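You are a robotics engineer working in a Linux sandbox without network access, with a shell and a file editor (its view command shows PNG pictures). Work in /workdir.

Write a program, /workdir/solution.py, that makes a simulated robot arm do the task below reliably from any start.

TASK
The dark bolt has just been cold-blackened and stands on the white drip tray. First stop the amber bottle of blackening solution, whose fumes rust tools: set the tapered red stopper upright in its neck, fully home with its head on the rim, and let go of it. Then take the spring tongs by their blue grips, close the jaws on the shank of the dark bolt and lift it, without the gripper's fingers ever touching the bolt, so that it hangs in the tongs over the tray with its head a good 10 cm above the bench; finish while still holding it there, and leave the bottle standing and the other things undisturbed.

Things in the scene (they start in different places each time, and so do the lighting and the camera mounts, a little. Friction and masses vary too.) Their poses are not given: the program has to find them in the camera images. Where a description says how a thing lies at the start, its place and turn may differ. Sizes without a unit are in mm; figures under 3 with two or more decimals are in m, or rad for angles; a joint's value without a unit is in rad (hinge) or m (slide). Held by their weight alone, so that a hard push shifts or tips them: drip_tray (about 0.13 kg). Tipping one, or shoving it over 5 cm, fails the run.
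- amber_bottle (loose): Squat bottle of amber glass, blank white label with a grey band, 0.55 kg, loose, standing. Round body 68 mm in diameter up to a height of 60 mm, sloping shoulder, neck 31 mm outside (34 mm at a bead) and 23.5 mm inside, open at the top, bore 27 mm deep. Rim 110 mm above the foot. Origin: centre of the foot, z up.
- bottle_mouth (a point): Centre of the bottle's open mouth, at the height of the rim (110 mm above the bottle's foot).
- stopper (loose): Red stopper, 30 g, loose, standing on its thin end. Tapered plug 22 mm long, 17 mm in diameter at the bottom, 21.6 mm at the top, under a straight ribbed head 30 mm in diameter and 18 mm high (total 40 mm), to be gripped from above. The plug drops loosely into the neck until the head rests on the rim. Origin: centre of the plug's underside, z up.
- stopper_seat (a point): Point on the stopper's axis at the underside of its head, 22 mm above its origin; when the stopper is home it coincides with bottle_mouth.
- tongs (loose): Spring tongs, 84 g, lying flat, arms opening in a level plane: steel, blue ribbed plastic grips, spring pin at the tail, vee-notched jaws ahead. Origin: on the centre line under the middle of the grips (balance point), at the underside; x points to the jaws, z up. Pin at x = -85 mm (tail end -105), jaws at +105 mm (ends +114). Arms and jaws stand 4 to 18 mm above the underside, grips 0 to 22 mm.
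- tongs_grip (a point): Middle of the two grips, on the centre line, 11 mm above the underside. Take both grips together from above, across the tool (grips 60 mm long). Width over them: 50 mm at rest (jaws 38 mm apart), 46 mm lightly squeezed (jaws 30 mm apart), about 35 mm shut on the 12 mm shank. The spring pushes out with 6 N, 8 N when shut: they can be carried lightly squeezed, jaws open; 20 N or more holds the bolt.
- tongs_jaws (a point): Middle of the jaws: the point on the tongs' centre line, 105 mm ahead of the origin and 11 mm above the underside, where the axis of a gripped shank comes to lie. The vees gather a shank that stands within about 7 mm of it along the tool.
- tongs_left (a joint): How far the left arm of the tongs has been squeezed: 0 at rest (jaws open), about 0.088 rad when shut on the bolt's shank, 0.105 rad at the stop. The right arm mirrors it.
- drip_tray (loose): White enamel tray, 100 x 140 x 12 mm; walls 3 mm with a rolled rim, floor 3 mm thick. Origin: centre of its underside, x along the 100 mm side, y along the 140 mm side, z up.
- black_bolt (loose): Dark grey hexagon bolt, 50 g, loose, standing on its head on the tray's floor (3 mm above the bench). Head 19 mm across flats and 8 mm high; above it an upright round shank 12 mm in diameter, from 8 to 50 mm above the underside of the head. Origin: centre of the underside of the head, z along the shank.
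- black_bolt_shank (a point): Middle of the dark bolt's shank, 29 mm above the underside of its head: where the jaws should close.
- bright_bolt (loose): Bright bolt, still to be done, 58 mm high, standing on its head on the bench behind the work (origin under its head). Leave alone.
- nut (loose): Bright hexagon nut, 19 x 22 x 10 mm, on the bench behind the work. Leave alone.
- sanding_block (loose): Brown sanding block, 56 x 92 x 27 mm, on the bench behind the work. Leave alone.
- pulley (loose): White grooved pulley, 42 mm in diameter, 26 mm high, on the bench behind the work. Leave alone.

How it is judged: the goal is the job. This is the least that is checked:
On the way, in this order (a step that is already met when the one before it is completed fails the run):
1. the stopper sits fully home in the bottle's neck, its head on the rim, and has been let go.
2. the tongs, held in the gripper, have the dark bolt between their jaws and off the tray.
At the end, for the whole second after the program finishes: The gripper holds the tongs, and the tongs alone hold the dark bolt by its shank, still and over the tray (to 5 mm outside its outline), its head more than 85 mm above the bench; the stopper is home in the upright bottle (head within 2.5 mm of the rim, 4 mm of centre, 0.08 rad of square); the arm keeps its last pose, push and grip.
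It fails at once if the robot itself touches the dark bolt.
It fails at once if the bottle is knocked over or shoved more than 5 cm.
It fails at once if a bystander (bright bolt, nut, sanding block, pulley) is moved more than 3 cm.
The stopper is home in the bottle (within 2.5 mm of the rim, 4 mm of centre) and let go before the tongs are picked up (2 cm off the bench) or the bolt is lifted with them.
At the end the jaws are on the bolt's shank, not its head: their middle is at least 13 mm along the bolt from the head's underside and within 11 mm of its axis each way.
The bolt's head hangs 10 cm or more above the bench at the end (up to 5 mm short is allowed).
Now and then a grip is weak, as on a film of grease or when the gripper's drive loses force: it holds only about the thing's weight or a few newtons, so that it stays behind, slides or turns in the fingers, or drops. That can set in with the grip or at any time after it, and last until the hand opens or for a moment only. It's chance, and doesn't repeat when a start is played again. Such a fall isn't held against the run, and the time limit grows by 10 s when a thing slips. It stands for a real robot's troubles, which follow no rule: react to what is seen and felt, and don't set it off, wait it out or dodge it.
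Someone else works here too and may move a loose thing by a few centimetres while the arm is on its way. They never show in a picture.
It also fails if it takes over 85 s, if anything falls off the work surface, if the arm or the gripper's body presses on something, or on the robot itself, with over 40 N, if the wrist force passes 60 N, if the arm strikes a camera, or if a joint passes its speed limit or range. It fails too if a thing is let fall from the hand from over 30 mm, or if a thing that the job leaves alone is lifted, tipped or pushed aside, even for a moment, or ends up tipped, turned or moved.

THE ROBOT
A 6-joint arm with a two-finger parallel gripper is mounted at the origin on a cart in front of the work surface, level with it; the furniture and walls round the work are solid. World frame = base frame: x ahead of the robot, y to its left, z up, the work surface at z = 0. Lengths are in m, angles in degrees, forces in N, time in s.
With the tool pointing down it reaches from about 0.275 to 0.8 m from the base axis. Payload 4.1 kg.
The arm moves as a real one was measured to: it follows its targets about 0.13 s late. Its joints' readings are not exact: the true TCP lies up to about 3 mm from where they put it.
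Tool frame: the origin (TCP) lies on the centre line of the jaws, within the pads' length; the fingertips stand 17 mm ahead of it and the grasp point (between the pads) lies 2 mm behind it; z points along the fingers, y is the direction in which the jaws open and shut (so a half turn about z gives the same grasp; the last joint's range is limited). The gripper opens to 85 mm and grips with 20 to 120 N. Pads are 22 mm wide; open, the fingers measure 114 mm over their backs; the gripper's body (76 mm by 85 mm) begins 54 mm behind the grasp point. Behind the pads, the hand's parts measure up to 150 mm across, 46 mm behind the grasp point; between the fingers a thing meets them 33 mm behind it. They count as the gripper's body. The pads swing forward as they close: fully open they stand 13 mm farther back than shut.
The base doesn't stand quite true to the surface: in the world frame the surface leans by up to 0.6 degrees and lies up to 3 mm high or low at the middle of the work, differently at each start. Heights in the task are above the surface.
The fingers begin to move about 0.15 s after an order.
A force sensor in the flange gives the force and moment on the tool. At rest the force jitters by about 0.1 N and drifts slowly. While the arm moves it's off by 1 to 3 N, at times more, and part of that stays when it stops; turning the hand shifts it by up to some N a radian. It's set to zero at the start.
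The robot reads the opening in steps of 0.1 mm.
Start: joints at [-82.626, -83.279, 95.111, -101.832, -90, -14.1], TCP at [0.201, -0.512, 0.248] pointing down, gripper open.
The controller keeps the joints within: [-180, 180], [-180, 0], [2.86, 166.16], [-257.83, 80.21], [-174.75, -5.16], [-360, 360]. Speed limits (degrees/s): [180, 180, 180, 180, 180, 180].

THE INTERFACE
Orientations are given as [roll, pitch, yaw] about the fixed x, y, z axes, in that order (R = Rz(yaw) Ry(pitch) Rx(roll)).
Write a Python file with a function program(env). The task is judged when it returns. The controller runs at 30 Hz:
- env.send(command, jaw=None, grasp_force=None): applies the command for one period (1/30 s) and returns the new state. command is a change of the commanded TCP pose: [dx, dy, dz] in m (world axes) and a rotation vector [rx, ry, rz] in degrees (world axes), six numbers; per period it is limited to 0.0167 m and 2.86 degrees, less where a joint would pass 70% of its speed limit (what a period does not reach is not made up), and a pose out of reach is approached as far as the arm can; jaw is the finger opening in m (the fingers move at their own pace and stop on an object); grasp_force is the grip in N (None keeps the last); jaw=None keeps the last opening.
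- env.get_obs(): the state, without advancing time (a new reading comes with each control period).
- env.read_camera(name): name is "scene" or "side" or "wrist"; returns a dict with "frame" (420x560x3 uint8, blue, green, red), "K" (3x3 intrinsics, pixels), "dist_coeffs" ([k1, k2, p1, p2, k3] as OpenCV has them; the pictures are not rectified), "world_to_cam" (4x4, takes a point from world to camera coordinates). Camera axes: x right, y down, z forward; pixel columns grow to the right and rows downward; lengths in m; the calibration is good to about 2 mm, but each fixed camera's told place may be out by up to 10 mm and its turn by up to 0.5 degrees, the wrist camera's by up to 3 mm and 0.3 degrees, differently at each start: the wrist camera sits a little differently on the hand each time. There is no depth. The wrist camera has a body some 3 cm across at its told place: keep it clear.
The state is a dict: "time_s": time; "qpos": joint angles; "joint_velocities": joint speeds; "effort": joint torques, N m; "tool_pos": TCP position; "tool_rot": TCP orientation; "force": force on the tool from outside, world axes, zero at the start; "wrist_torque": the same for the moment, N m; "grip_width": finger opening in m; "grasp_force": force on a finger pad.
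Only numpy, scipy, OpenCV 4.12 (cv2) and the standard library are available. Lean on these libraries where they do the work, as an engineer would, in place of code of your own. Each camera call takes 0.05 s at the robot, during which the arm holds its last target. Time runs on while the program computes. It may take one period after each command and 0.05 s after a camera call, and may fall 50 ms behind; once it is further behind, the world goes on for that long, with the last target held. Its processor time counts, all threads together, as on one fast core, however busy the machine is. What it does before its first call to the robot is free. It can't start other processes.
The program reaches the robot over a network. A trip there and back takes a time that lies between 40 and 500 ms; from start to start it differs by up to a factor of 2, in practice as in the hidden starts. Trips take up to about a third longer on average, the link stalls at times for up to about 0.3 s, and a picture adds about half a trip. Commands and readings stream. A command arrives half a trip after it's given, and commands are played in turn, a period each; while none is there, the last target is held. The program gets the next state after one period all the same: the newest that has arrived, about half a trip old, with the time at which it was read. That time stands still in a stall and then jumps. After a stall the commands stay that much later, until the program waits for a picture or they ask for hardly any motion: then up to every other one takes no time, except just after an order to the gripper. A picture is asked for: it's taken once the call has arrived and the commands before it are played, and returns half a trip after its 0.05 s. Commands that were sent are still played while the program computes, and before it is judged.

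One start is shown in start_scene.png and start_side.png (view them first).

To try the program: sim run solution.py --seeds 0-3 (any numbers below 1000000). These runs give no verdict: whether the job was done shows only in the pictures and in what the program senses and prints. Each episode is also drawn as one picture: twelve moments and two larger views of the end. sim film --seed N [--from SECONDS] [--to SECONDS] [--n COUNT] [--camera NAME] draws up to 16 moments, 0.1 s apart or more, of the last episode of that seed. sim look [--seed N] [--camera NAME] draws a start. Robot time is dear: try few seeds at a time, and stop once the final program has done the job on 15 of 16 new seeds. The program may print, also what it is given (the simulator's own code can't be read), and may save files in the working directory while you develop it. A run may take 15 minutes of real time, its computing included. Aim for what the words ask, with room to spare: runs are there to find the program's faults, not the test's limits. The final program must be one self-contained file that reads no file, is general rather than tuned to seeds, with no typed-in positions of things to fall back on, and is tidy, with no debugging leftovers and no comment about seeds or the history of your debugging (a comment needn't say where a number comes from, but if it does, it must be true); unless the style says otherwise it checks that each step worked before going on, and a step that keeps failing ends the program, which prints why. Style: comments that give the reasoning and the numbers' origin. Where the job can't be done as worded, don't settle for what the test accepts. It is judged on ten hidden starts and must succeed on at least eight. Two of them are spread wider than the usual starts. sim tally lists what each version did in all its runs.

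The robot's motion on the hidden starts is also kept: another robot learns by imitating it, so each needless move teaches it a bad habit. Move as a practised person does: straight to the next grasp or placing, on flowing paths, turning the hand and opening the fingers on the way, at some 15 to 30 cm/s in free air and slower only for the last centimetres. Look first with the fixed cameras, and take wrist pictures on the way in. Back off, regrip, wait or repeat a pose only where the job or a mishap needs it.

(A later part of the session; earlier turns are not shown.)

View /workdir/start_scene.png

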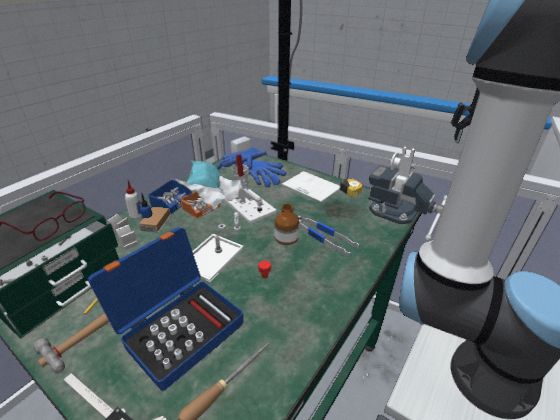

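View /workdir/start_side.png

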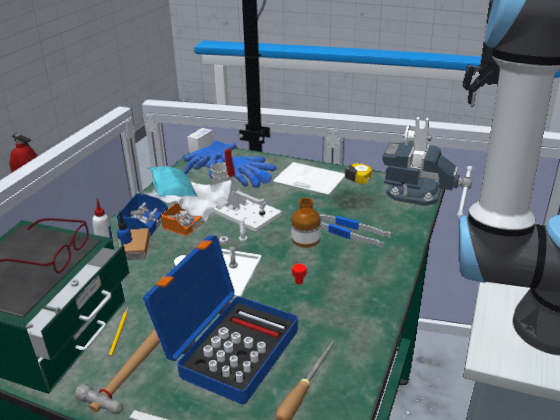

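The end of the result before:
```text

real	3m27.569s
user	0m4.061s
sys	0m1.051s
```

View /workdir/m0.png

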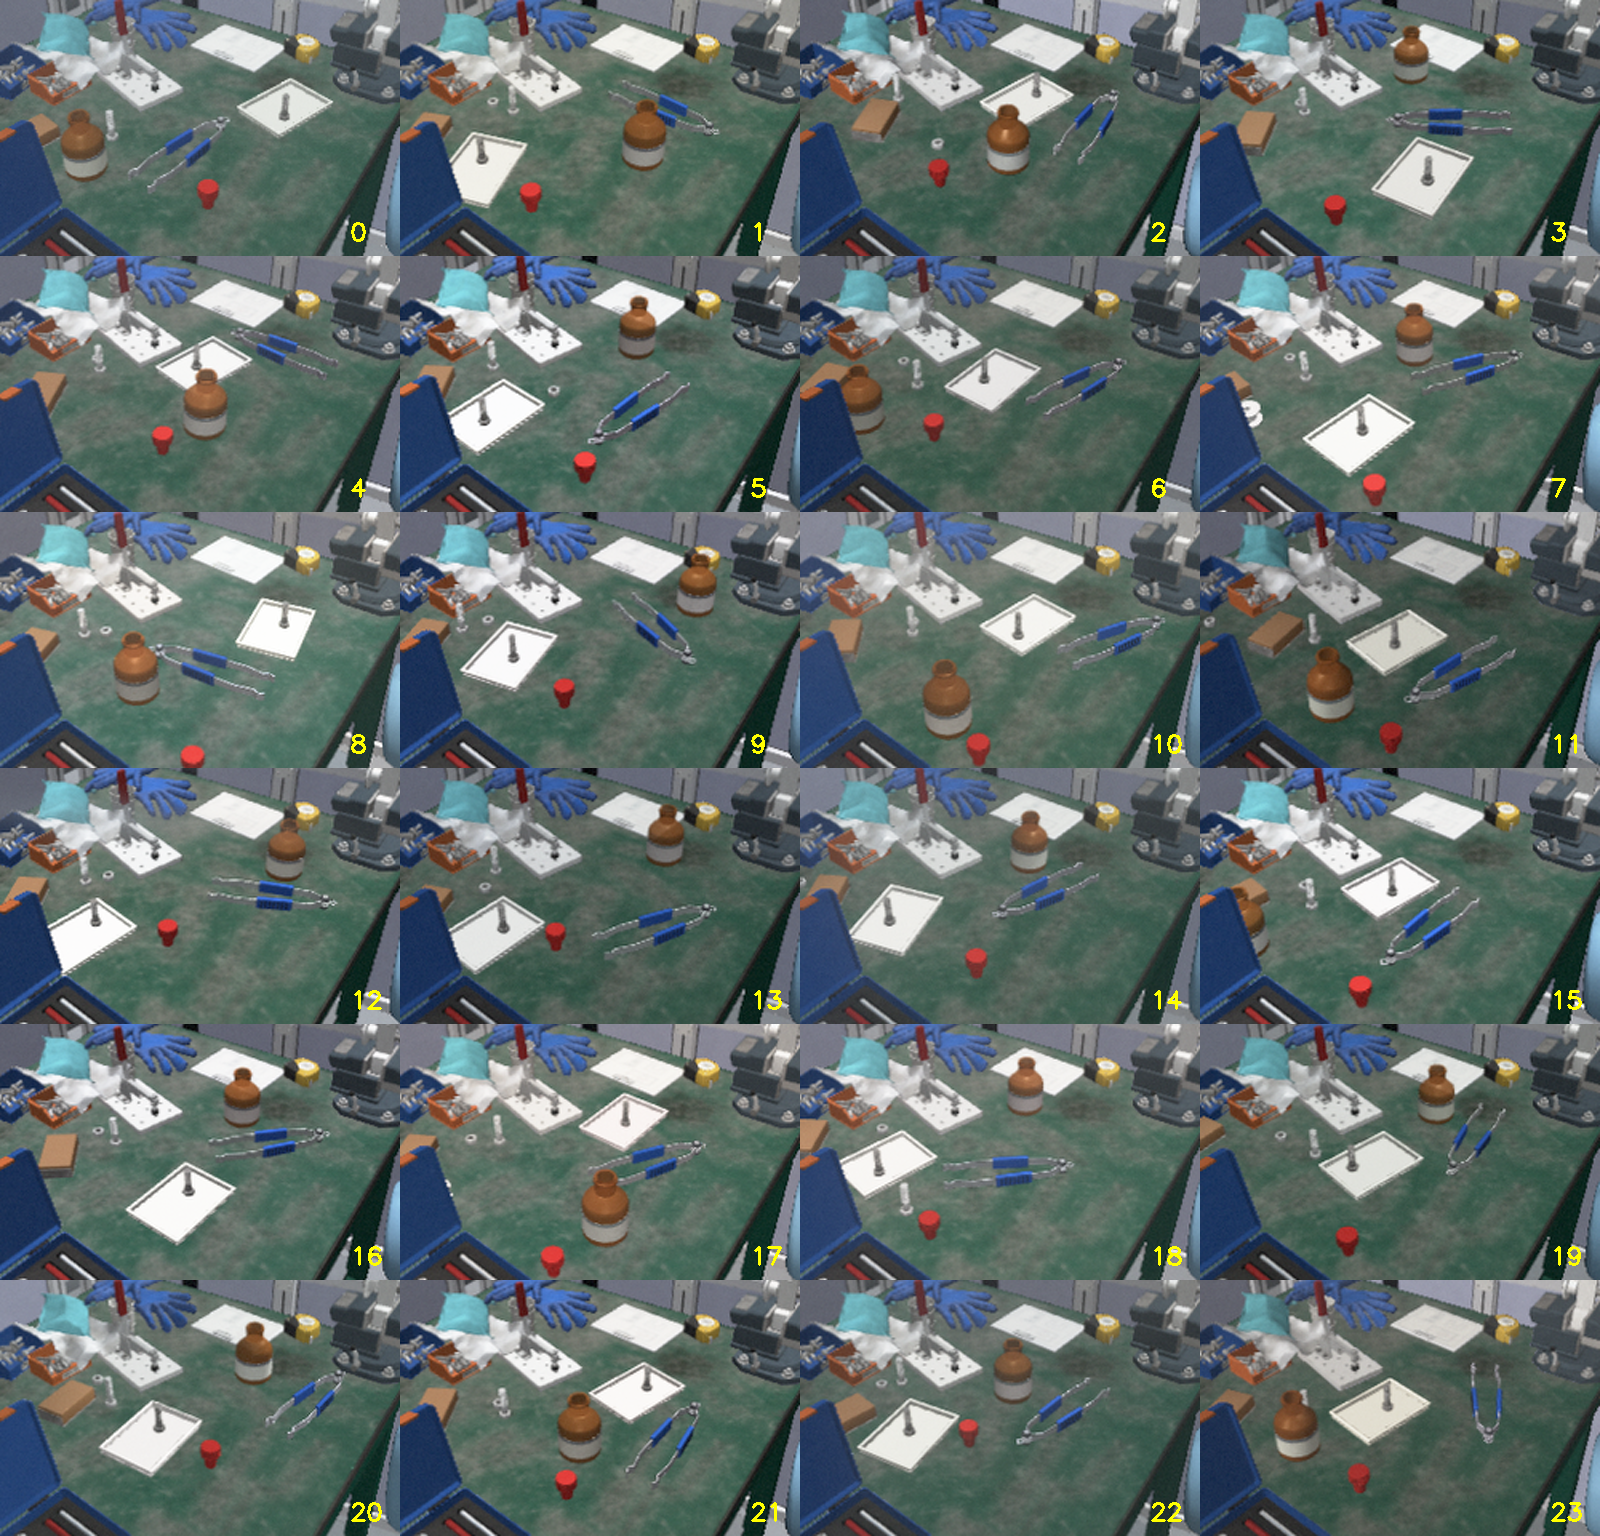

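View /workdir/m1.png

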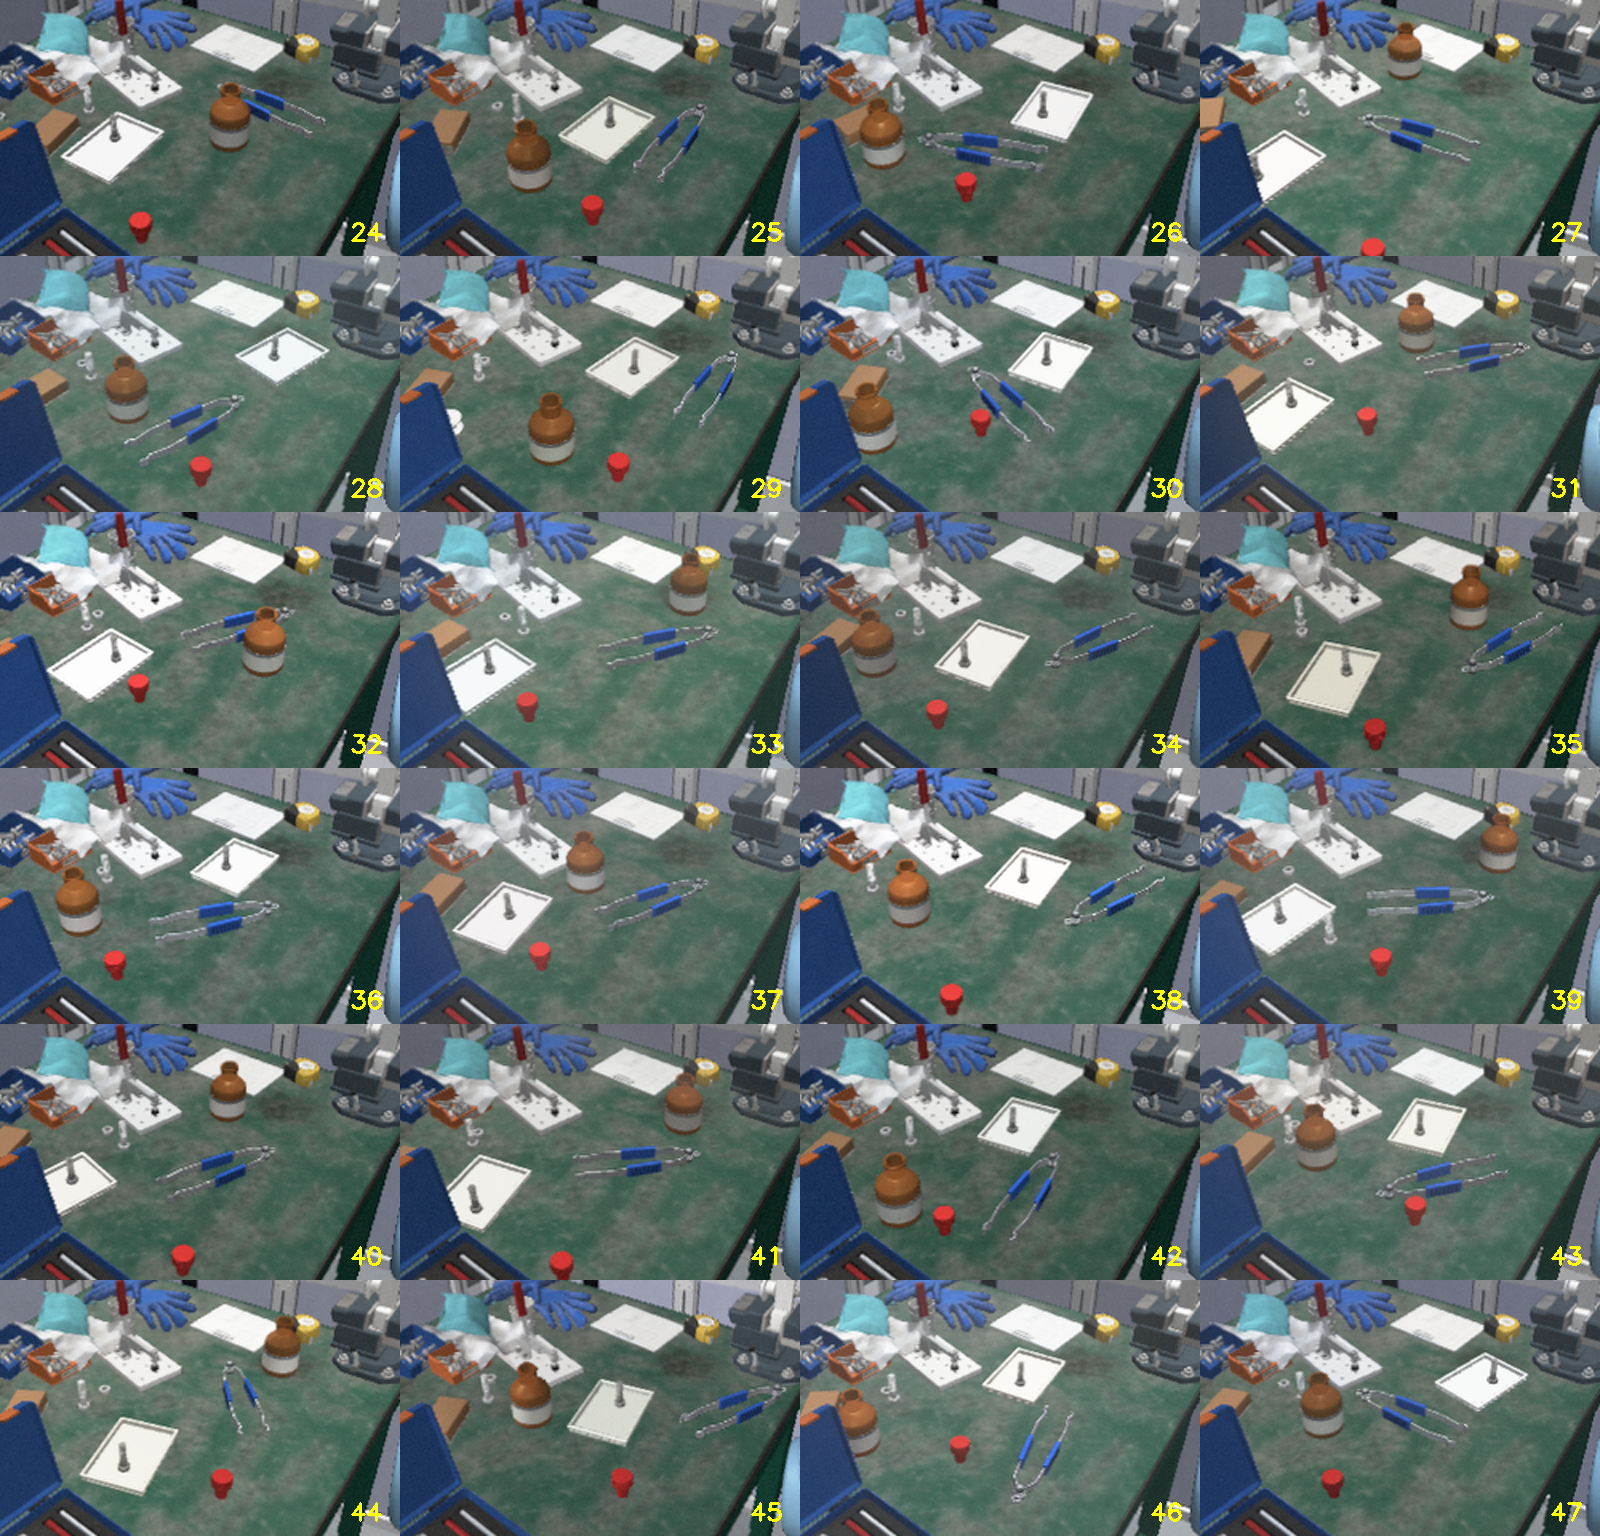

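```bash
cd /workdir; cat > t3.py <<'E'
import pickle,cv2,numpy as np
L=pickle.load(open('d/looks.pkl','rb'))
# hue / saturation pictures of several starts
rows=[]
for s in (15,46,14,11,34,27):
    f=L[s]['scene']['frame'][160:320,140:410]; h=cv2.cvtColor(cv2.GaussianBlur(f,(0,0),.6),cv2.COLOR_BGR2HSV)
    hh=((h[...,0].astype(int)+10)%180)
    a=cv2.applyColorMap(np.clip(hh*6,0,255).astype(np.uint8),cv2.COLORMAP_TURBO); b=cv2.applyColorMap(h[...,1],cv2.COLORMAP_TURBO)
    g=L[s]['side']['frame'][170:330,170:440]
    rows.append(cv2.resize(np.hstack([f,a,b,g]),None,fx=1.7,fy=1.7,interpolation=cv2.INTER_NEAREST))
cv2.imwrite('m.png',np.vstack(rows))
def st(s,x,y):
    f=L[s]['scene']['frame']; X=int(160+x/1.6);Y=int(160+y/1.6); p=f[Y-1:Y+2,X-1:X+2].mean((0,1)).astype(np.uint8); return p,cv2.cvtColor(p[None,None],cv2.COLOR_BGR2HSV)[0,0]
for n,s,x,y in [('bot',46,55,135),('bot',34,75,125),('bot',11,130,165),('bot',32,265,120),('bot',28,125,122),('blk',34,35,122),('blk',11,75,120),('blk',2,75,118),('latch',11,6,135),('latch',14,6,135),('bin',11,45,90),('st',14,176,187),('st',14,176,200),('st',11,190,228),('lid',14,20,200),('grip',3,245,115),('grip',39,232,123),('vise',14,360,60),('vise',11,360,60),('bench',14,280,180),('bench',11,280,220),('smudge',14,270,88),('smudge',11,280,88),('tray',35,120,160),('tray',11,175,130),('tray',33,70,170),('paper',11,240,45),('paper',33,240,45)]: print(n,s,*st(s,x,y))
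E
python3 t3.py
```

View /workdir/m.png

```text
bot 46 [ 79 124 187] [ 13 147 187]
bot 34 [ 60  92 137] [ 12 143 137]
bot 11 [ 39  71 118] [ 12 171 118]
bot 32 [ 71 121 191] [ 13 160 191]
bot 28 [ 75 111 157] [ 13 133 157]
blk 34 [ 97 127 162] [ 14 102 162]
blk 11 [ 78 105 137] [ 14 110 137]
blk 2 [ 94 126 163] [ 14 108 163]
latch 11 [ 46  79 145] [ 10 174 145]
latch 14 [ 65  93 159] [  9 151 159]
bin 11 [ 55  84 146] [ 10 159 146]
st 14 [ 63  66 203] [  1 176 203]
st 14 [ 46  50 119] [  2 156 119]
st 11 [ 31  33 126] [  1 192 126]
lid 14 [111  66  43] [110 156 111]
grip 3 [91 46 24] [110 188  91]
grip 39 [167  93  59] [111 165 167]
vise 14 [63 59 54] [103  36  63]
vise 11 [63 57 49] [103  57  63]
bench 14 [86 99 73] [75 67 99]
bench 11 [64 74 54] [75 69 74]
smudge 14 [74 81 75] [56 22 81]
smudge 11 [52 59 54] [51 30 59]
tray 35 [202 217 220] [ 25  21 220]
tray 11 [198 206 208] [ 24  12 208]
tray 33 [248 248 245] [ 90   3 248]
paper 11 [194 196 197] [ 20   4 197]
paper 33 [247 249 249] [ 30   2 249]
```

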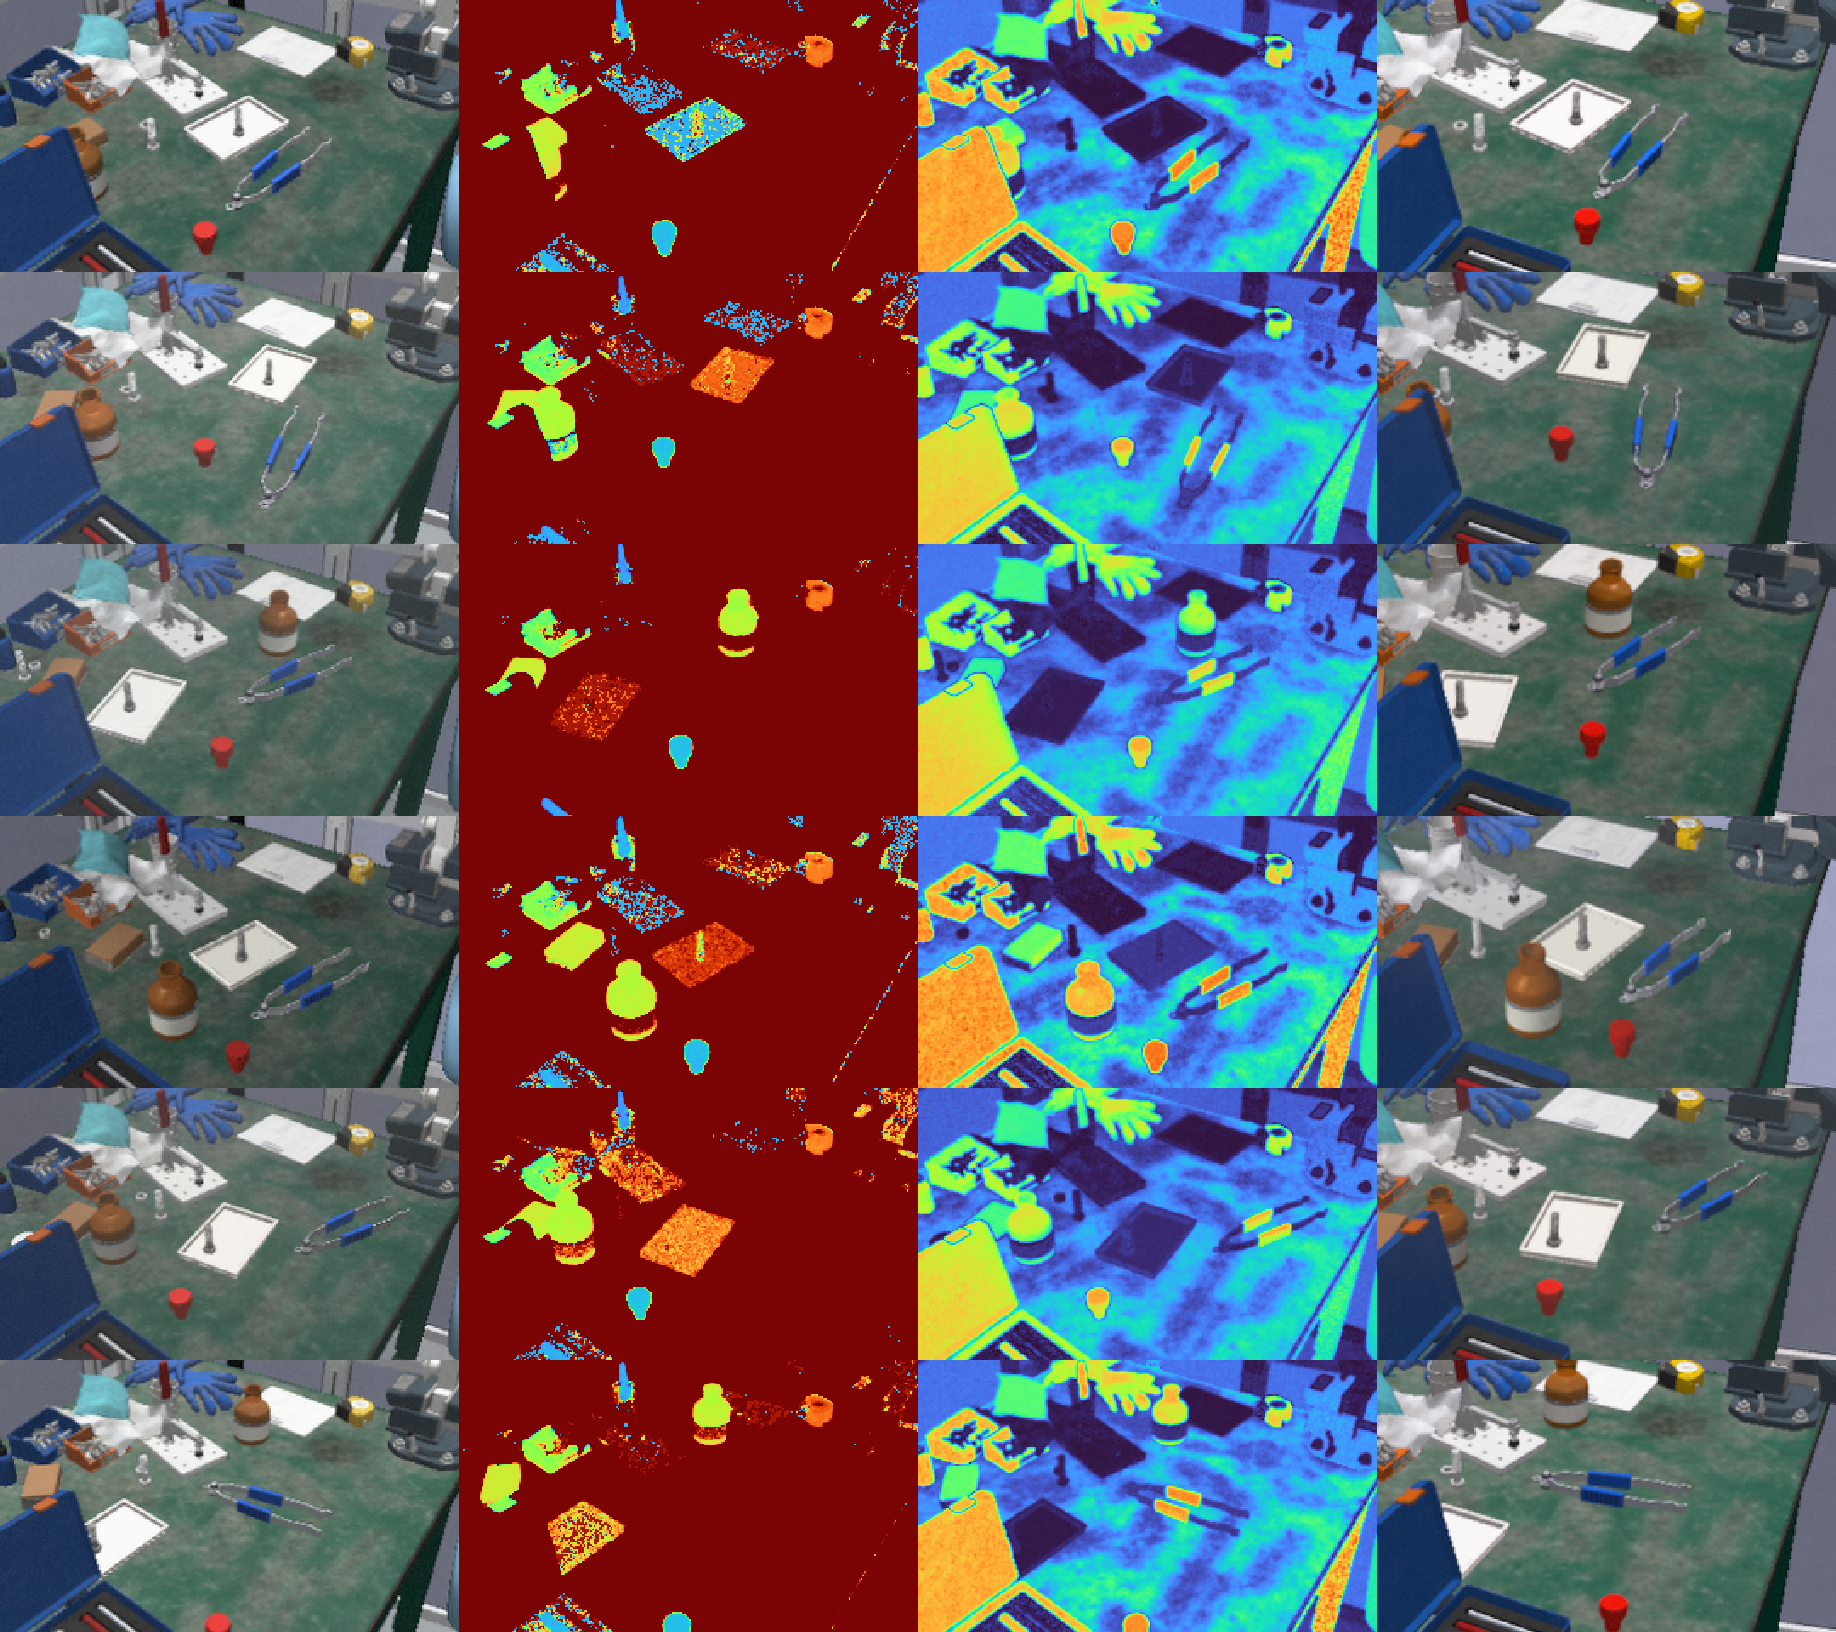

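```bash
cd /workdir; cat > vis.py <<'E'
"""Stop the amber bottle, then lift the dark bolt with the spring tongs.

The two fixed cameras say roughly where the things are (1 to 2 cm).  On the way in to each
thing a wrist picture is taken, and the thing's known shape is fitted to its outline.  Whatever
the hand holds is measured in the same picture as the place it must go to, so the errors of the
camera mount and of the joints drop out.  Every grip is watched; a thing that slips is looked
for and taken again.

Lengths are in m and angles in degrees.  Sizes are the task sheet's unless a comment says
otherwise.  A hand pose is [x, y, z, yaw, pitch]: yaw is the heading of the tool's x axis (the
camera's side), pitch lowers that side.
"""
from collections import namedtuple
from functools import cached_property

import cv2
import numpy as np
from scipy.ndimage import map_coordinates
from scipy.optimize import least_squares
from scipy.spatial.transform import Rotation

MM = 1e-3
UP = np.array([0.0, 0.0, 1.0])

# The patch of bench that is searched: what the arm can work on, less the cluttered borders.
WORK_X, WORK_Y = (0.30, 0.76), (-0.40, 0.20)

MOUTH_Z = 110 * MM      # bottle's rim above its foot
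HEAD_Z = 31 * MM        # middle of the stopper's head above its thin end
HEAD_HALF = 9 * MM      # ... and above the head's underside
GRIP_Z = 11 * MM        # middle of the tongs' grips and jaws above their underside
JAWS_X = 105 * MM       # jaws ahead of the middle of the grips
PIN_X = -85 * MM
FLOOR_Z = 3 * MM        # tray's floor above the bench
SHANK_Z = 29 * MM       # middle of the shank above the underside of the bolt's head


class Failure(Exception):
    """A step has kept failing; the message says why."""


# ---------------------------------------------------------------------------------- geometry

def wrap(angle):
    return (angle + 180.0) % 360.0 - 180.0


def turn(yaw, pitch=0.0):
    """Rotation that heads the x axis to `yaw` and lowers it by `pitch`."""
    return Rotation.from_euler("xyz", [0.0, pitch, yaw], degrees=True).as_matrix()


def heading(vector):
    return np.degrees(np.arctan2(vector[1], vector[0]))


def ring(radius, z, count=32):
    angle = np.linspace(0.0, 2 * np.pi, count, endpoint=False)
    return np.c_[radius * np.cos(angle), radius * np.sin(angle), np.full(count, z)] * MM


def lattice(*axes):
    return np.stack(np.meshgrid(*axes, indexing="ij"), -1).reshape(-1, len(axes)).astype(float)


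def around(centre, half, step):
    span = np.arange(-half, half + step / 2, step)
    return lattice(span, span) + centre[:2]


def mirrored(points):
    return np.vstack([points, points * [1, -1, 1]])


def turned_solid(*profile):
    """Points whose hull is a convex solid of revolution, from (radius, height) pairs in mm."""
    return np.vstack([ring(radius, z) for radius, z in profile])


# Shapes are lists of convex parts.  The stopper's origin is the middle of its head, whose ribs
# add a little to the radius.
STOPPER = [turned_solid((15.2, -9), (15.2, 9)), turned_solid((8.5, -31), (10.8, -9))]
# Only the amber above the label; the label's top, the shoulder and the bead were read from
# wrist pictures.
BOTTLE = [turned_solid((34, 52), (34, 60), (30, 73), (15.5, 88)),
          turned_solid((15.5, 85), (15.5, 110)), turned_solid((17, 102), (17, 107))]
# The hexagon's turn is unknown, so the head is a disc between its flats and its corners.
BOLT = [turned_solid((10.1, 0), (10.1, 8)), turned_solid((6, 8), (6, 50))]

# The left arm of the tongs at rest, read from wrist pictures (x, y in mm): its centre line
# from pin to jaw, and a grip 7.6 mm thick that splays by the 0.088 rad it takes to shut.
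ARM_LINE = np.array([[-85, 0], [-60, 16], [0, 21.2], [66, 27], [96, 20], [105, 25], [114, 21]])
GRIP = lattice([-30, 30], [-3.8, 3.8], [-11, 11]) * MM @ turn(5.04).T + [0, 21.2 * MM, 0]


def arm_points(xs, aside=0.0, z=0.0):
    """Points along both arms, origin in the middle of the grips."""
    xs = np.asarray(xs, float)
    return mirrored(np.c_[xs, np.interp(xs, *ARM_LINE.T) + aside, np.full(len(xs), z)] * MM)


def grips(squeeze=0.0):
    """The two grips with each arm swung in about the pin by `squeeze` degrees."""
    left = (GRIP - [PIN_X, 0, 0]) @ turn(-squeeze).T + [PIN_X, 0, 0]
    return [left, left * [1, -1, 1]]


def placed(shape, origin, rotation=np.eye(3)):
    return [part @ rotation.T + origin for part in shape]


# ---------------------------------------------------------------------------------- pictures

def ramp(value, zero, one):
    return np.clip((value - zero) / (one - zero), 0.0, 1.0)


class View:
    """A rectified picture, its calibration, and maps (0..1) of the colours that matter."""

    def __init__(self, shot):
        self.K = shot["K"]
        self.matrix = self.K @ shot["world_to_cam"][:3]
        self.cam_to_world = np.linalg.inv(shot["world_to_cam"])
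        self.position = self.cam_to_world[:3, 3]
        frame = cv2.undistort(shot["frame"], self.K, shot["dist_coeffs"])
        # Haze lifts the black level, and with it washes out the colours.
        black = np.percentile(shot["frame"][::4, ::4].min(2), 0.5)
        self.b, self.g, self.r = cv2.split(np.maximum(frame.astype(np.float32) - black, 0))
        self.top = np.maximum(np.maximum(self.b, self.g), self.r)
        self.low = np.minimum(np.minimum(self.b, self.g), self.r)

    def project(self, points):
        image = points @ self.matrix[:, :3].T + self.matrix[:, 3]
        return image[..., :2] / image[..., 2:]

    def on_plane(self, pixels, z):
        rays = np.c_[pixels, np.ones(len(pixels))] @ np.linalg.inv(self.matrix[:, :3]).T
        return self.position + rays * ((z - self.position[2]) / rays[:, 2:])

    def sample(self, image, points, outside=0.0):
        pixels = self.project(points).astype(np.float32)
        values = cv2.remap(image, pixels.reshape(-1, pixels.shape[-2], 2), None,
                           cv2.INTER_LINEAR, borderValue=outside)
        return values.reshape(points.shape[:-1])

    def pixels_per_m(self, point):
        return self.K[0, 0] / np.linalg.norm(point - self.position)

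    # The ramps below lie between colours measured in pictures under many lightings.
    @cached_property
    def red(self):
        return ramp((self.r - 2.0 * self.g + 0.5 * self.b - 0.5 * np.abs(self.g - self.b))
                    / (self.r + 20), 0.0, 0.4) * ramp(self.r - self.b, 5, 25)

    @cached_property
    def brown(self):
        """Amber glass, but also the sanding block."""
        return ramp((self.r - self.b) / (self.r + 10), 0.15, 0.45) * (1 - self.red) \
            * ramp((self.r - self.g) / (self.r + 10), 0.04, 0.16)

    @cached_property
    def amber(self):
        return self.brown * ramp((self.r - self.b) / (self.r + 1), 0.5, 0.64)

    @cached_property
    def blue(self):
        return ramp((self.b - 0.7 * self.g - 0.6 * self.r) / (self.b + 15), 0.05, 0.3)

    @cached_property
    def big_blue(self):
        """Blue things far larger than the grips (a case, gloves)."""
        _, labels, stats, _ = cv2.connectedComponentsWithStats((self.blue > 0.5).astype(np.uint8))
        scale = self.pixels_per_m(self.on_plane(self.K[None, :2, 2], 0.0)[0])
        big = stats[:, cv2.CC_STAT_AREA] > (0.08 * scale) ** 2
        big[0] = False
        return cv2.dilate(big[labels].astype(np.float32), np.ones((3, 3)))

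    @cached_property
    def grip_blue(self):
        return self.blue * (1 - self.big_blue)

    @cached_property
    def white(self):
        level = np.percentile(self.low[::3, ::3], 99)
        return ramp(self.low / level, 0.55, 0.8)

    @cached_property
    def steel(self):
        """Thin things paler than the green bench."""
        return ramp(cv2.morphologyEx(self.low, cv2.MORPH_TOPHAT, np.ones((7, 7))), 5, 40)

    @cached_property
    def on_white(self):
        """Grey things, no larger than the bolt, that stand against white."""
        scale = self.pixels_per_m(self.on_plane(self.K[None, :2, 2], 0.0)[0])
        size = int(0.014 * scale) * 2 + 1
        ground = cv2.morphologyEx(self.low, cv2.MORPH_CLOSE, np.ones((size, size)))
        grey = ramp((self.top - self.low) / (self.top + 20), 0.35, 0.2)
        return ramp(self.low / (ground + 1), 0.95, 0.8) * grey

    @cached_property
    def bench(self):
        """Green paint or the grey smudges on it."""
        b, g, r = (cv2.blur(channel, (3, 3)) for channel in (self.b, self.g, self.r))
        return ramp(g - np.maximum(b, r), -3, 1) * (1 - self.white)

    def unless_hidden(self, image, *covers):
        """`image`, but undecided wherever something tall may be in the way."""
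        return np.maximum(image, 0.4 * np.maximum.reduce(covers))


# ------------------------------------------------------------------------------ rough search

Match = namedtuple("Match", "score xy yaw")


def best_match(view, template, centres, yaws=(0.0,)):
    """Try a template, a list of (weight, map, points), at each place and heading."""
    if len(centres) == 0:
        return Match(-1.0, np.zeros(2), 0.0)
    origins = np.c_[centres, np.zeros(len(centres))][:, None]
    scores = np.array([
        sum(weight * view.sample(image, origins + points @ rotation.T).mean(1)
            for weight, image, points in template)
        for rotation in map(turn, yaws)])
    row, column = np.unravel_index(scores.argmax(), scores.shape)
    return Match(scores[row, column], centres[column], yaws[row])


def near_colour(view, image, points, step, area):
    """Those places of a grid over `area` at which one of `points` shows the colour."""
    centres = lattice(np.arange(*area[0], step), np.arange(*area[1], step))
    origins = np.c_[centres, np.zeros(len(centres))][:, None]
    return centres[view.sample(image, origins + points).max(1) > 0.5]


def vicinity(xy, half):
    return (xy[0] - half, xy[0] + half), (xy[1] - half, xy[1] + half)


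def spot_stopper(view, area=(WORK_X, WORK_Y)):
    inside = np.vstack([ring(11, 36, 8), ring(5, 22, 4), ring(4, 8, 4)])
    template = [(1.0, view.red, inside), (-1.0, view.red, ring(42, 28, 16))]
    return best_match(view, template, near_colour(view, view.red, ring(1, 31, 1), 3 * MM, area))


def spot_bottle(view, area=(WORK_X, WORK_Y)):
    """Amber shoulder and neck with none beside them; x points away from the camera."""
    amber = view.unless_hidden(view.amber, view.big_blue)
    body = np.vstack([ring(29, 62, 12), ring(20, 76, 8), ring(11, 92, 4), ring(12, 106, 6)])
    beside = mirrored(np.array([[0, 41, 62], [20, 38, 62], [0, 40, 85]]) * MM)
    template = [(1.0, amber, body), (-0.25, view.amber, beside)]
    centres = near_colour(view, view.amber, ring(22, 70, 6), 4 * MM, area)
    return best_match(view, template, centres, [heading(np.mean(area, 1) - view.position[:2])])


def spot_tongs(view, area=(WORK_X, WORK_Y)):
    """The grips give the place and the line; the steel arms tell jaws from tail."""
    blue = view.unless_hidden(view.grip_blue, view.amber)
    grip = arm_points(np.arange(-26, 27, 13), z=15)
    beyond = np.vstack([arm_points([-42, 42], z=15), arm_points([-15, 15], aside=22, z=15)])
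    template = [(1.0, blue, grip), (-0.5, view.grip_blue, beyond)]
    centres = near_colour(view, view.grip_blue, ring(21, 15, 16), 6 * MM, area)
    rough = best_match(view, template, centres, np.arange(0.0, 180.0, 15.0))
    steel = np.vstack([arm_points([-78, -70, -62, -50, 45, 60, 75, 90, 100, 110], z=14),
                       ring(4, 18, 4) + [PIN_X, 0, 0]])
    yaws = rough.yaw + np.add.outer([0.0, 180.0], np.arange(-15.0, 16.0, 3.0)).ravel()
    fine = best_match(view, template + [(0.7, view.steel, steel)],
                      around(rough.xy, 9 * MM, 3 * MM), yaws)
    return fine._replace(score=fine.score / 1.7)


def spot_bolt(view, area):
    """A grey upright with white to its left and right; x points away from the camera."""
    inside = np.vstack([ring(7, 9, 6), ring(3, 20, 3), ring(3, 33, 3), ring(3, 46, 3)])
    beside = mirrored(np.array([[0, 16, 5], [-11, 12, 3], [-16, 0, 3], [0, 16, 20]]) * MM)
    template = [(1.0, view.on_white, inside), (-1.0, 1 - view.white, beside)]
    centres = near_colour(view, view.on_white, ring(1, 12, 1), 2 * MM, area)
    return best_match(view, template, centres, [heading(np.mean(area, 1) - view.position[:2])])


def spot_tray(view, area=(WORK_X, WORK_Y)):
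    """A white 100 x 140 mm patch with none round it.  Returns the place of the bolt on it,
    or the tray's middle if the bolt is hidden.  Paper and a fixture plate are white too, so
    the three best patches are compared with their bolts."""
    white = view.unless_hidden(view.white, view.big_blue, view.amber)
    inside = lattice(np.linspace(-42, 42, 5), np.linspace(-62, 62, 7), [8]) * MM
    outside = np.vstack([lattice([-62, 62], np.linspace(-60, 60, 6), [8]),
                         lattice(np.linspace(-40, 40, 4), [-82, 82], [8])]) * MM
    template = [(1.0, white, inside), (-1.0, view.white, outside)]
    centres = near_colour(view, view.white, ring(15, 5, 3), 10 * MM, area)
    found = []
    for _ in range(3):
        tray = best_match(view, template, centres, np.arange(0.0, 180.0, 15.0))
        bolt = spot_bolt(view, vicinity(tray.xy, 50 * MM))
        found.append(Match(0.7 * tray.score + 0.3 * max(bolt.score, 0.0),
                           bolt.xy if bolt.score > 0.5 else tray.xy, tray.yaw))
        centres = centres[np.linalg.norm(centres - tray.xy, axis=1) > 0.08]
    return max(found, key=lambda match: match.score)
E
cat > t4.py <<'E'
import pickle,time,sys
from vis import *
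cv2.setNumThreads(1)
L=pickle.load(open('d/looks.pkl','rb'))
tiles=[]
for s in sorted(L):
    line=f'{s:2d} '
    R={}
    for n in('scene','side'):
        t=time.process_time();v=View(L[s][n]); R[n]=[f(v) for f in(spot_stopper,spot_bottle,spot_tongs,spot_tray)]; dt=time.process_time()-t
    for a,b in zip(R['scene'],R['side']):
        line+='| %.2f %.2f (%4.0f %4.0f) d%3.0f '%(a.score,b.score,*(a.xy*1e3),np.linalg.norm(a.xy-b.xy)*1e3)
    print(line,'yaw %4.0f %4.0f t%.2f'%(wrap(R['scene'][2].yaw),wrap(R['side'][2].yaw),dt))
    v=View(L[s]['scene']); im=cv2.resize(cv2.undistort(L[s]['scene']['frame'],v.K,L[s]['scene']['dist_coeffs'])[160:320,160:410],None,fx=1.6,fy=1.6,interpolation=cv2.INTER_CUBIC)
    px=lambda P:tuple(((v.project(np.array(P))-[160,160])*1.6).astype(int))
    for i,(a,b,z) in enumerate(zip(R['scene'],R['side'],(.04,.11,.011,.003))):
        m=max(a,b,key=lambda m:m.score); cv2.circle(im,px([*m.xy,z]),3,(255,0,255),-1)
        if i==2: cv2.line(im,px([*m.xy,z]),px(np.r_[m.xy,z]+turn(m.yaw)[:,0]*.105),(0,255,255),1)
    cv2.putText(im,str(s),(350,240),0,.8,(0,255,255),2); tiles.append(im)
for j in range(2): cv2.imwrite(f'm{j}.png',np.vstack([np.hstack(tiles[i:i+4]) for i in range(24*j,24*j+24,4)]))
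E
OMP_NUM_THREADS=1 python3 t4.py
```

```text
 0 | 1.00 1.00 ( 444    8) d 27 | 0.88 0.96 ( 644   56) d 20 | 0.90 0.90 ( 540  -79) d 21 | 0.86 0.90 ( 440 -240) d 28  yaw   81   81 t0.15
 1 | 1.00 1.00 ( 534   77) d 21 | 0.99 1.00 ( 448 -108) d 28 | 0.79 0.54 ( 474 -238) d294 | 0.89 0.67 ( 664   44) d200  yaw   -3   63 t0.10
 2 | 1.00 1.00 ( 555   32) d 21 | 0.97 1.00 ( 492  -64) d 28 | 0.90 0.90 ( 420 -238) d 24 | 0.88 0.78 ( 546 -254) d 11  yaw   93   93 t0.11
 3 | 1.00 1.00 ( 516   92) d 25 | 0.66 0.97 ( 620 -280) d 28 | 0.83 0.78 ( 492 -187) d 34 | 0.89 0.91 ( 442  -46) d 24  yaw -150 -144 t0.10
 4 | 0.97 1.00 ( 516   26) d 31 | 0.44 0.77 ( 720  124) d276 | 0.85 0.69 ( 483 -298) d 36 | 0.80 0.87 ( 584 -170) d 28  yaw  177 -111 t0.12
 5 | 1.00 1.00 ( 456   53) d 21 | 0.73 0.97 ( 544 -248) d 28 | 0.92 0.92 ( 462 -103) d 18 | 0.87 0.69 ( 656   48) d210  yaw -102 -102 t0.10
 6 | 0.94 1.00 ( 570   29) d 31 | 0.80 0.65 ( 684   64) d 18 | 0.88 0.90 ( 426 -211) d 24 | 0.86 0.87 ( 578 -124) d 24  yaw   69   72 t0.11
 7 | 0.96 1.00 ( 447   95) d 19 | 0.44 0.64 ( 736  124) d358 | 0.86 0.89 ( 462 -241) d 24 | 0.86 0.86 ( 536   -2) d 26  yaw   57   57 t0.11
 8 | 0.98 1.00 ( 411  104) d 15 | 0.49 0.92 ( 556   36) d  9 | 0.91 0.77 ( 507  -79) d 21 | 0.87 0.90 ( 444 -248) d 24  yaw -174 -174 t0.11
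 9 | 1.00 0.91 ( 513   20) d 21 | 1.00 0.85 ( 452 -312) d 24 | 0.90 0.86 ( 477 -208) d 21 | 0.87 0.87 ( 646  -12) d 24  yaw  -27  -27 t0.11
10 | 0.99 1.00 ( 438   95) d 25 | 0.36 0.46 ( 736  116) d 43 | 0.91 0.93 ( 378 -250) d 24 | 0.92 0.85 ( 528 -156) d 22  yaw   63   63 t0.12
11 | 1.00 1.00 ( 429   77) d 15 | 0.99 0.81 ( 548   60) d 24 | 0.96 0.95 ( 426 -109) d 30 | 0.94 0.87 ( 548 -114) d 20  yaw -111 -108 t0.12
12 | 1.00 1.00 ( 534  -13) d 31 | 0.48 1.00 ( 720  128) d453 | 0.87 0.62 ( 438 -199) d 30 | 0.83 0.77 ( 658   20) d 29  yaw   21  -75 t0.12
13 | 1.00 1.00 ( 543    5) d 31 | 0.73 0.95 ( 512 -300) d 36 | 0.91 0.95 ( 420 -118) d 18 | 0.86 0.81 ( 634   26) d 20  yaw   57   60 t0.12
14 | 0.91 1.00 ( 486   32) d 25 | 0.34 1.00 ( 736  108) d366 | 0.87 0.90 ( 492 -178) d 34 | 0.91 0.79 ( 666   26) d 16  yaw -114 -108 t0.11
15 | 1.00 1.00 ( 468   92) d 21 | 0.64 0.52 ( 696   96) d 22 | 0.94 0.90 ( 468  -85) d 34 | 0.88 0.92 ( 568 -134) d 30  yaw  -99  -96 t0.11
16 | -1.00 -1.00 (   0    0) d  0 | 0.88 0.98 ( 536 -252) d 32 | 0.87 0.88 ( 453 -226) d 24 | 0.86 0.89 ( 510  -36) d 26  yaw   45   45 t0.10
17 | 1.00 1.00 ( 462  119) d 21 | 0.97 1.00 ( 448   12) d 28 | 0.88 0.84 ( 456 -160) d 24 | 0.84 0.87 ( 554 -226) d 26  yaw   57   60 t0.10
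18 | 0.93 1.00 ( 537   80) d 26 | 0.45 0.99 ( 724  128) d397 | 0.85 0.83 ( 504 -100) d 24 | 0.94 0.70 ( 690   24) d182  yaw   42   42 t0.09
19 | 1.00 1.00 ( 492   95) d 18 | 0.79 1.00 ( 552 -260) d 28 | 0.90 0.89 ( 459 -226) d 21 | 0.87 0.88 ( 592  -48) d 22  yaw  -84  -84 t0.10
20 | 1.00 1.00 ( 462  -25) d 18 | 0.80 1.00 ( 516 -260) d 28 | 0.96 0.95 ( 393 -262) d 27 | 0.93 0.90 ( 576  -48) d 24  yaw   81   81 t0.10
21 | 1.00 1.00 ( 483   59) d 18 | 0.98 1.00 ( 520  -28) d 28 | 0.92 0.90 ( 408 -133) d 18 | 0.84 0.81 ( 508 -224) d 24  yaw   90   93 t0.10
22 | 0.80 0.82 ( 549  -37) d 24 | 0.43 0.51 ( 732  124) d322 | 0.92 0.90 ( 453 -172) d 21 | 0.86 0.85 ( 640    4) d 24  yaw -102 -102 t0.10
23 | 1.00 1.00 ( 501   53) d 28 | 0.67 1.00 ( 636   40) d 25 | 0.91 0.93 ( 429 -226) d 30 | 0.87 0.91 ( 568 -120) d 22  yaw  -63  -63 t0.11
24 | 1.00 1.00 ( 486  116) d 15 | 0.97 1.00 ( 492 -132) d 32 | 0.78 0.77 ( 489 -250) d 33 | 0.87 0.92 ( 656  -28) d 22  yaw  174 -180 t0.10
25 | 1.00 1.00 ( 444   50) d 21 | 0.93 0.87 ( 576   28) d 28 | 0.93 0.93 ( 423 -184) d 21 | 0.86 0.86 ( 540 -148) d 22  yaw   90   90 t0.10
26 | 1.00 1.00 ( 504   29) d 24 | 1.00 0.92 ( 676   28) d 30 | 0.94 0.91 ( 552  -64) d 24 | 0.90 0.90 ( 504 -204) d 26  yaw -162 -165 t0.11
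27 | 1.00 1.00 ( 423  128) d 18 | 0.73 0.99 ( 636 -284) d 32 | 0.91 0.79 ( 522 -127) d 30 | 0.76 0.68 ( 688 -184) d 25  yaw -174 -168 t0.09
28 | 0.92 1.00 ( 435   47) d 22 | 0.40 1.00 ( 724  128) d161 | 0.93 0.93 ( 504  -43) d 18 | 0.83 0.90 ( 476 -270) d 28  yaw   69   69 t0.10
29 | 1.00 1.00 ( 414   29) d 18 | 0.97 0.95 ( 520   44) d 20 | 0.92 0.90 ( 384 -244) d 27 | 0.86 0.85 ( 520 -198) d 28  yaw   90   93 t0.11
30 | 1.00 1.00 ( 510  -13) d 21 | 0.94 0.86 ( 640   88) d 24 | 0.94 0.94 ( 525  -97) d 21 | 0.92 0.84 ( 512 -230) d 26  yaw  156  156 t0.11
31 | 0.79 1.00 ( 534  -13) d 31 | 0.25 1.00 ( 752  148) d403 | 0.87 0.87 ( 468 -277) d 27 | 0.89 0.78 ( 678    8) d 29  yaw   51   51 t0.11
32 | 1.00 0.95 ( 552   38) d 18 | 0.96 0.98 ( 428 -136) d 20 | 0.76 0.67 ( 504 -208) d 27 | 0.87 0.83 ( 642  -14) d 26  yaw   57   57 t0.10
33 | 0.79 0.91 ( 546   71) d 22 | 0.37 0.59 ( 740  116) d478 | 0.85 0.87 ( 450 -184) d 24 | 0.80 0.76 ( 660   32) d 25  yaw   51   54 t0.10
34 | 0.86 0.98 ( 525   74) d 25 | 0.40 0.66 ( 724  128) d 82 | 0.84 0.84 ( 405 -214) d 24 | 0.85 0.85 ( 564  -48) d 24  yaw -117 -114 t0.11
35 | 1.00 1.00 ( 453   77) d 27 | 0.99 1.00 ( 476 -248) d 28 | 0.92 0.92 ( 384 -217) d 24 | 0.89 0.92 ( 578  -16) d 22  yaw -111 -108 t0.12
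36 | 1.00 1.00 ( 552   89) d 18 | 1.00 0.83 ( 680   32) d 30 | 0.92 0.90 ( 489 -100) d 21 | 0.86 0.85 ( 554 -228) d 28  yaw   51   51 t0.11
37 | 0.89 1.00 ( 537   53) d 21 | 0.38 0.70 ( 732  124) d292 | 0.91 0.93 ( 459 -178) d 24 | 0.88 0.83 ( 652   -8) d 25  yaw   63   63 t0.11
38 | 1.00 1.00 ( 471  110) d 18 | 1.00 1.00 ( 648  -12) d 36 | 0.91 0.92 ( 384 -229) d 21 | 0.86 0.88 ( 538 -194) d 32  yaw -111 -111 t0.11
39 | 0.96 1.00 ( 480   26) d 24 | 0.39 0.74 ( 724  132) d487 | 0.92 0.89 ( 492 -151) d 27 | 0.84 0.70 ( 684   30) d186  yaw   36   36 t0.10
40 | 1.00 1.00 ( 429   98) d 15 | 0.98 1.00 ( 568 -260) d 28 | 0.91 0.91 ( 492 -118) d 24 | 0.80 0.70 ( 686   44) d202  yaw   63   63 t0.10
41 | 1.00 0.83 ( 447  119) d 12 | 0.46 0.98 ( 728  132) d473 | 0.86 0.81 ( 477 -148) d 24 | 0.84 0.70 ( 634   90) d255  yaw   42   42 t0.11
42 | 1.00 1.00 ( 519   65) d 21 | 0.98 1.00 ( 600   72) d 33 | 0.89 0.87 ( 456  -79) d 21 | 0.85 0.89 ( 564 -198) d 24  yaw   93   96 t0.10
43 | 0.89 1.00 ( 447  -16) d 34 | 0.38 1.00 ( 736  112) d151 | 0.86 0.92 ( 456 -106) d 24 | 0.89 0.98 ( 550 -198) d 24  yaw -129 -129 t0.10
44 | 1.00 0.97 ( 417   17) d 15 | 0.82 0.50 ( 484 -312) d 16 | 0.93 0.92 ( 513 -205) d 24 | 0.87 0.87 ( 570   52) d 22  yaw  132  132 t0.10
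45 | 1.00 1.00 ( 417   14) d 15 | 0.97 1.00 ( 636  -48) d 29 | 0.95 0.93 ( 345 -265) d 24 | 0.90 0.91 ( 524 -158) d 28  yaw   63   63 t0.10
46 | 0.83 0.96 ( 537    2) d 24 | 0.51 0.61 ( 684   72) d 14 | 0.88 0.86 ( 435  -67) d 21 | 0.85 0.88 ( 556 -210) d 24  yaw  -78  -78 t0.10
47 | 1.00 1.00 ( 528   83) d 22 | 0.46 1.00 ( 628  -16) d 24 | 0.92 0.85 ( 537 -124) d 24 | 0.87 0.84 ( 448 -292) d 30  yaw  177 -180 t0.10
```

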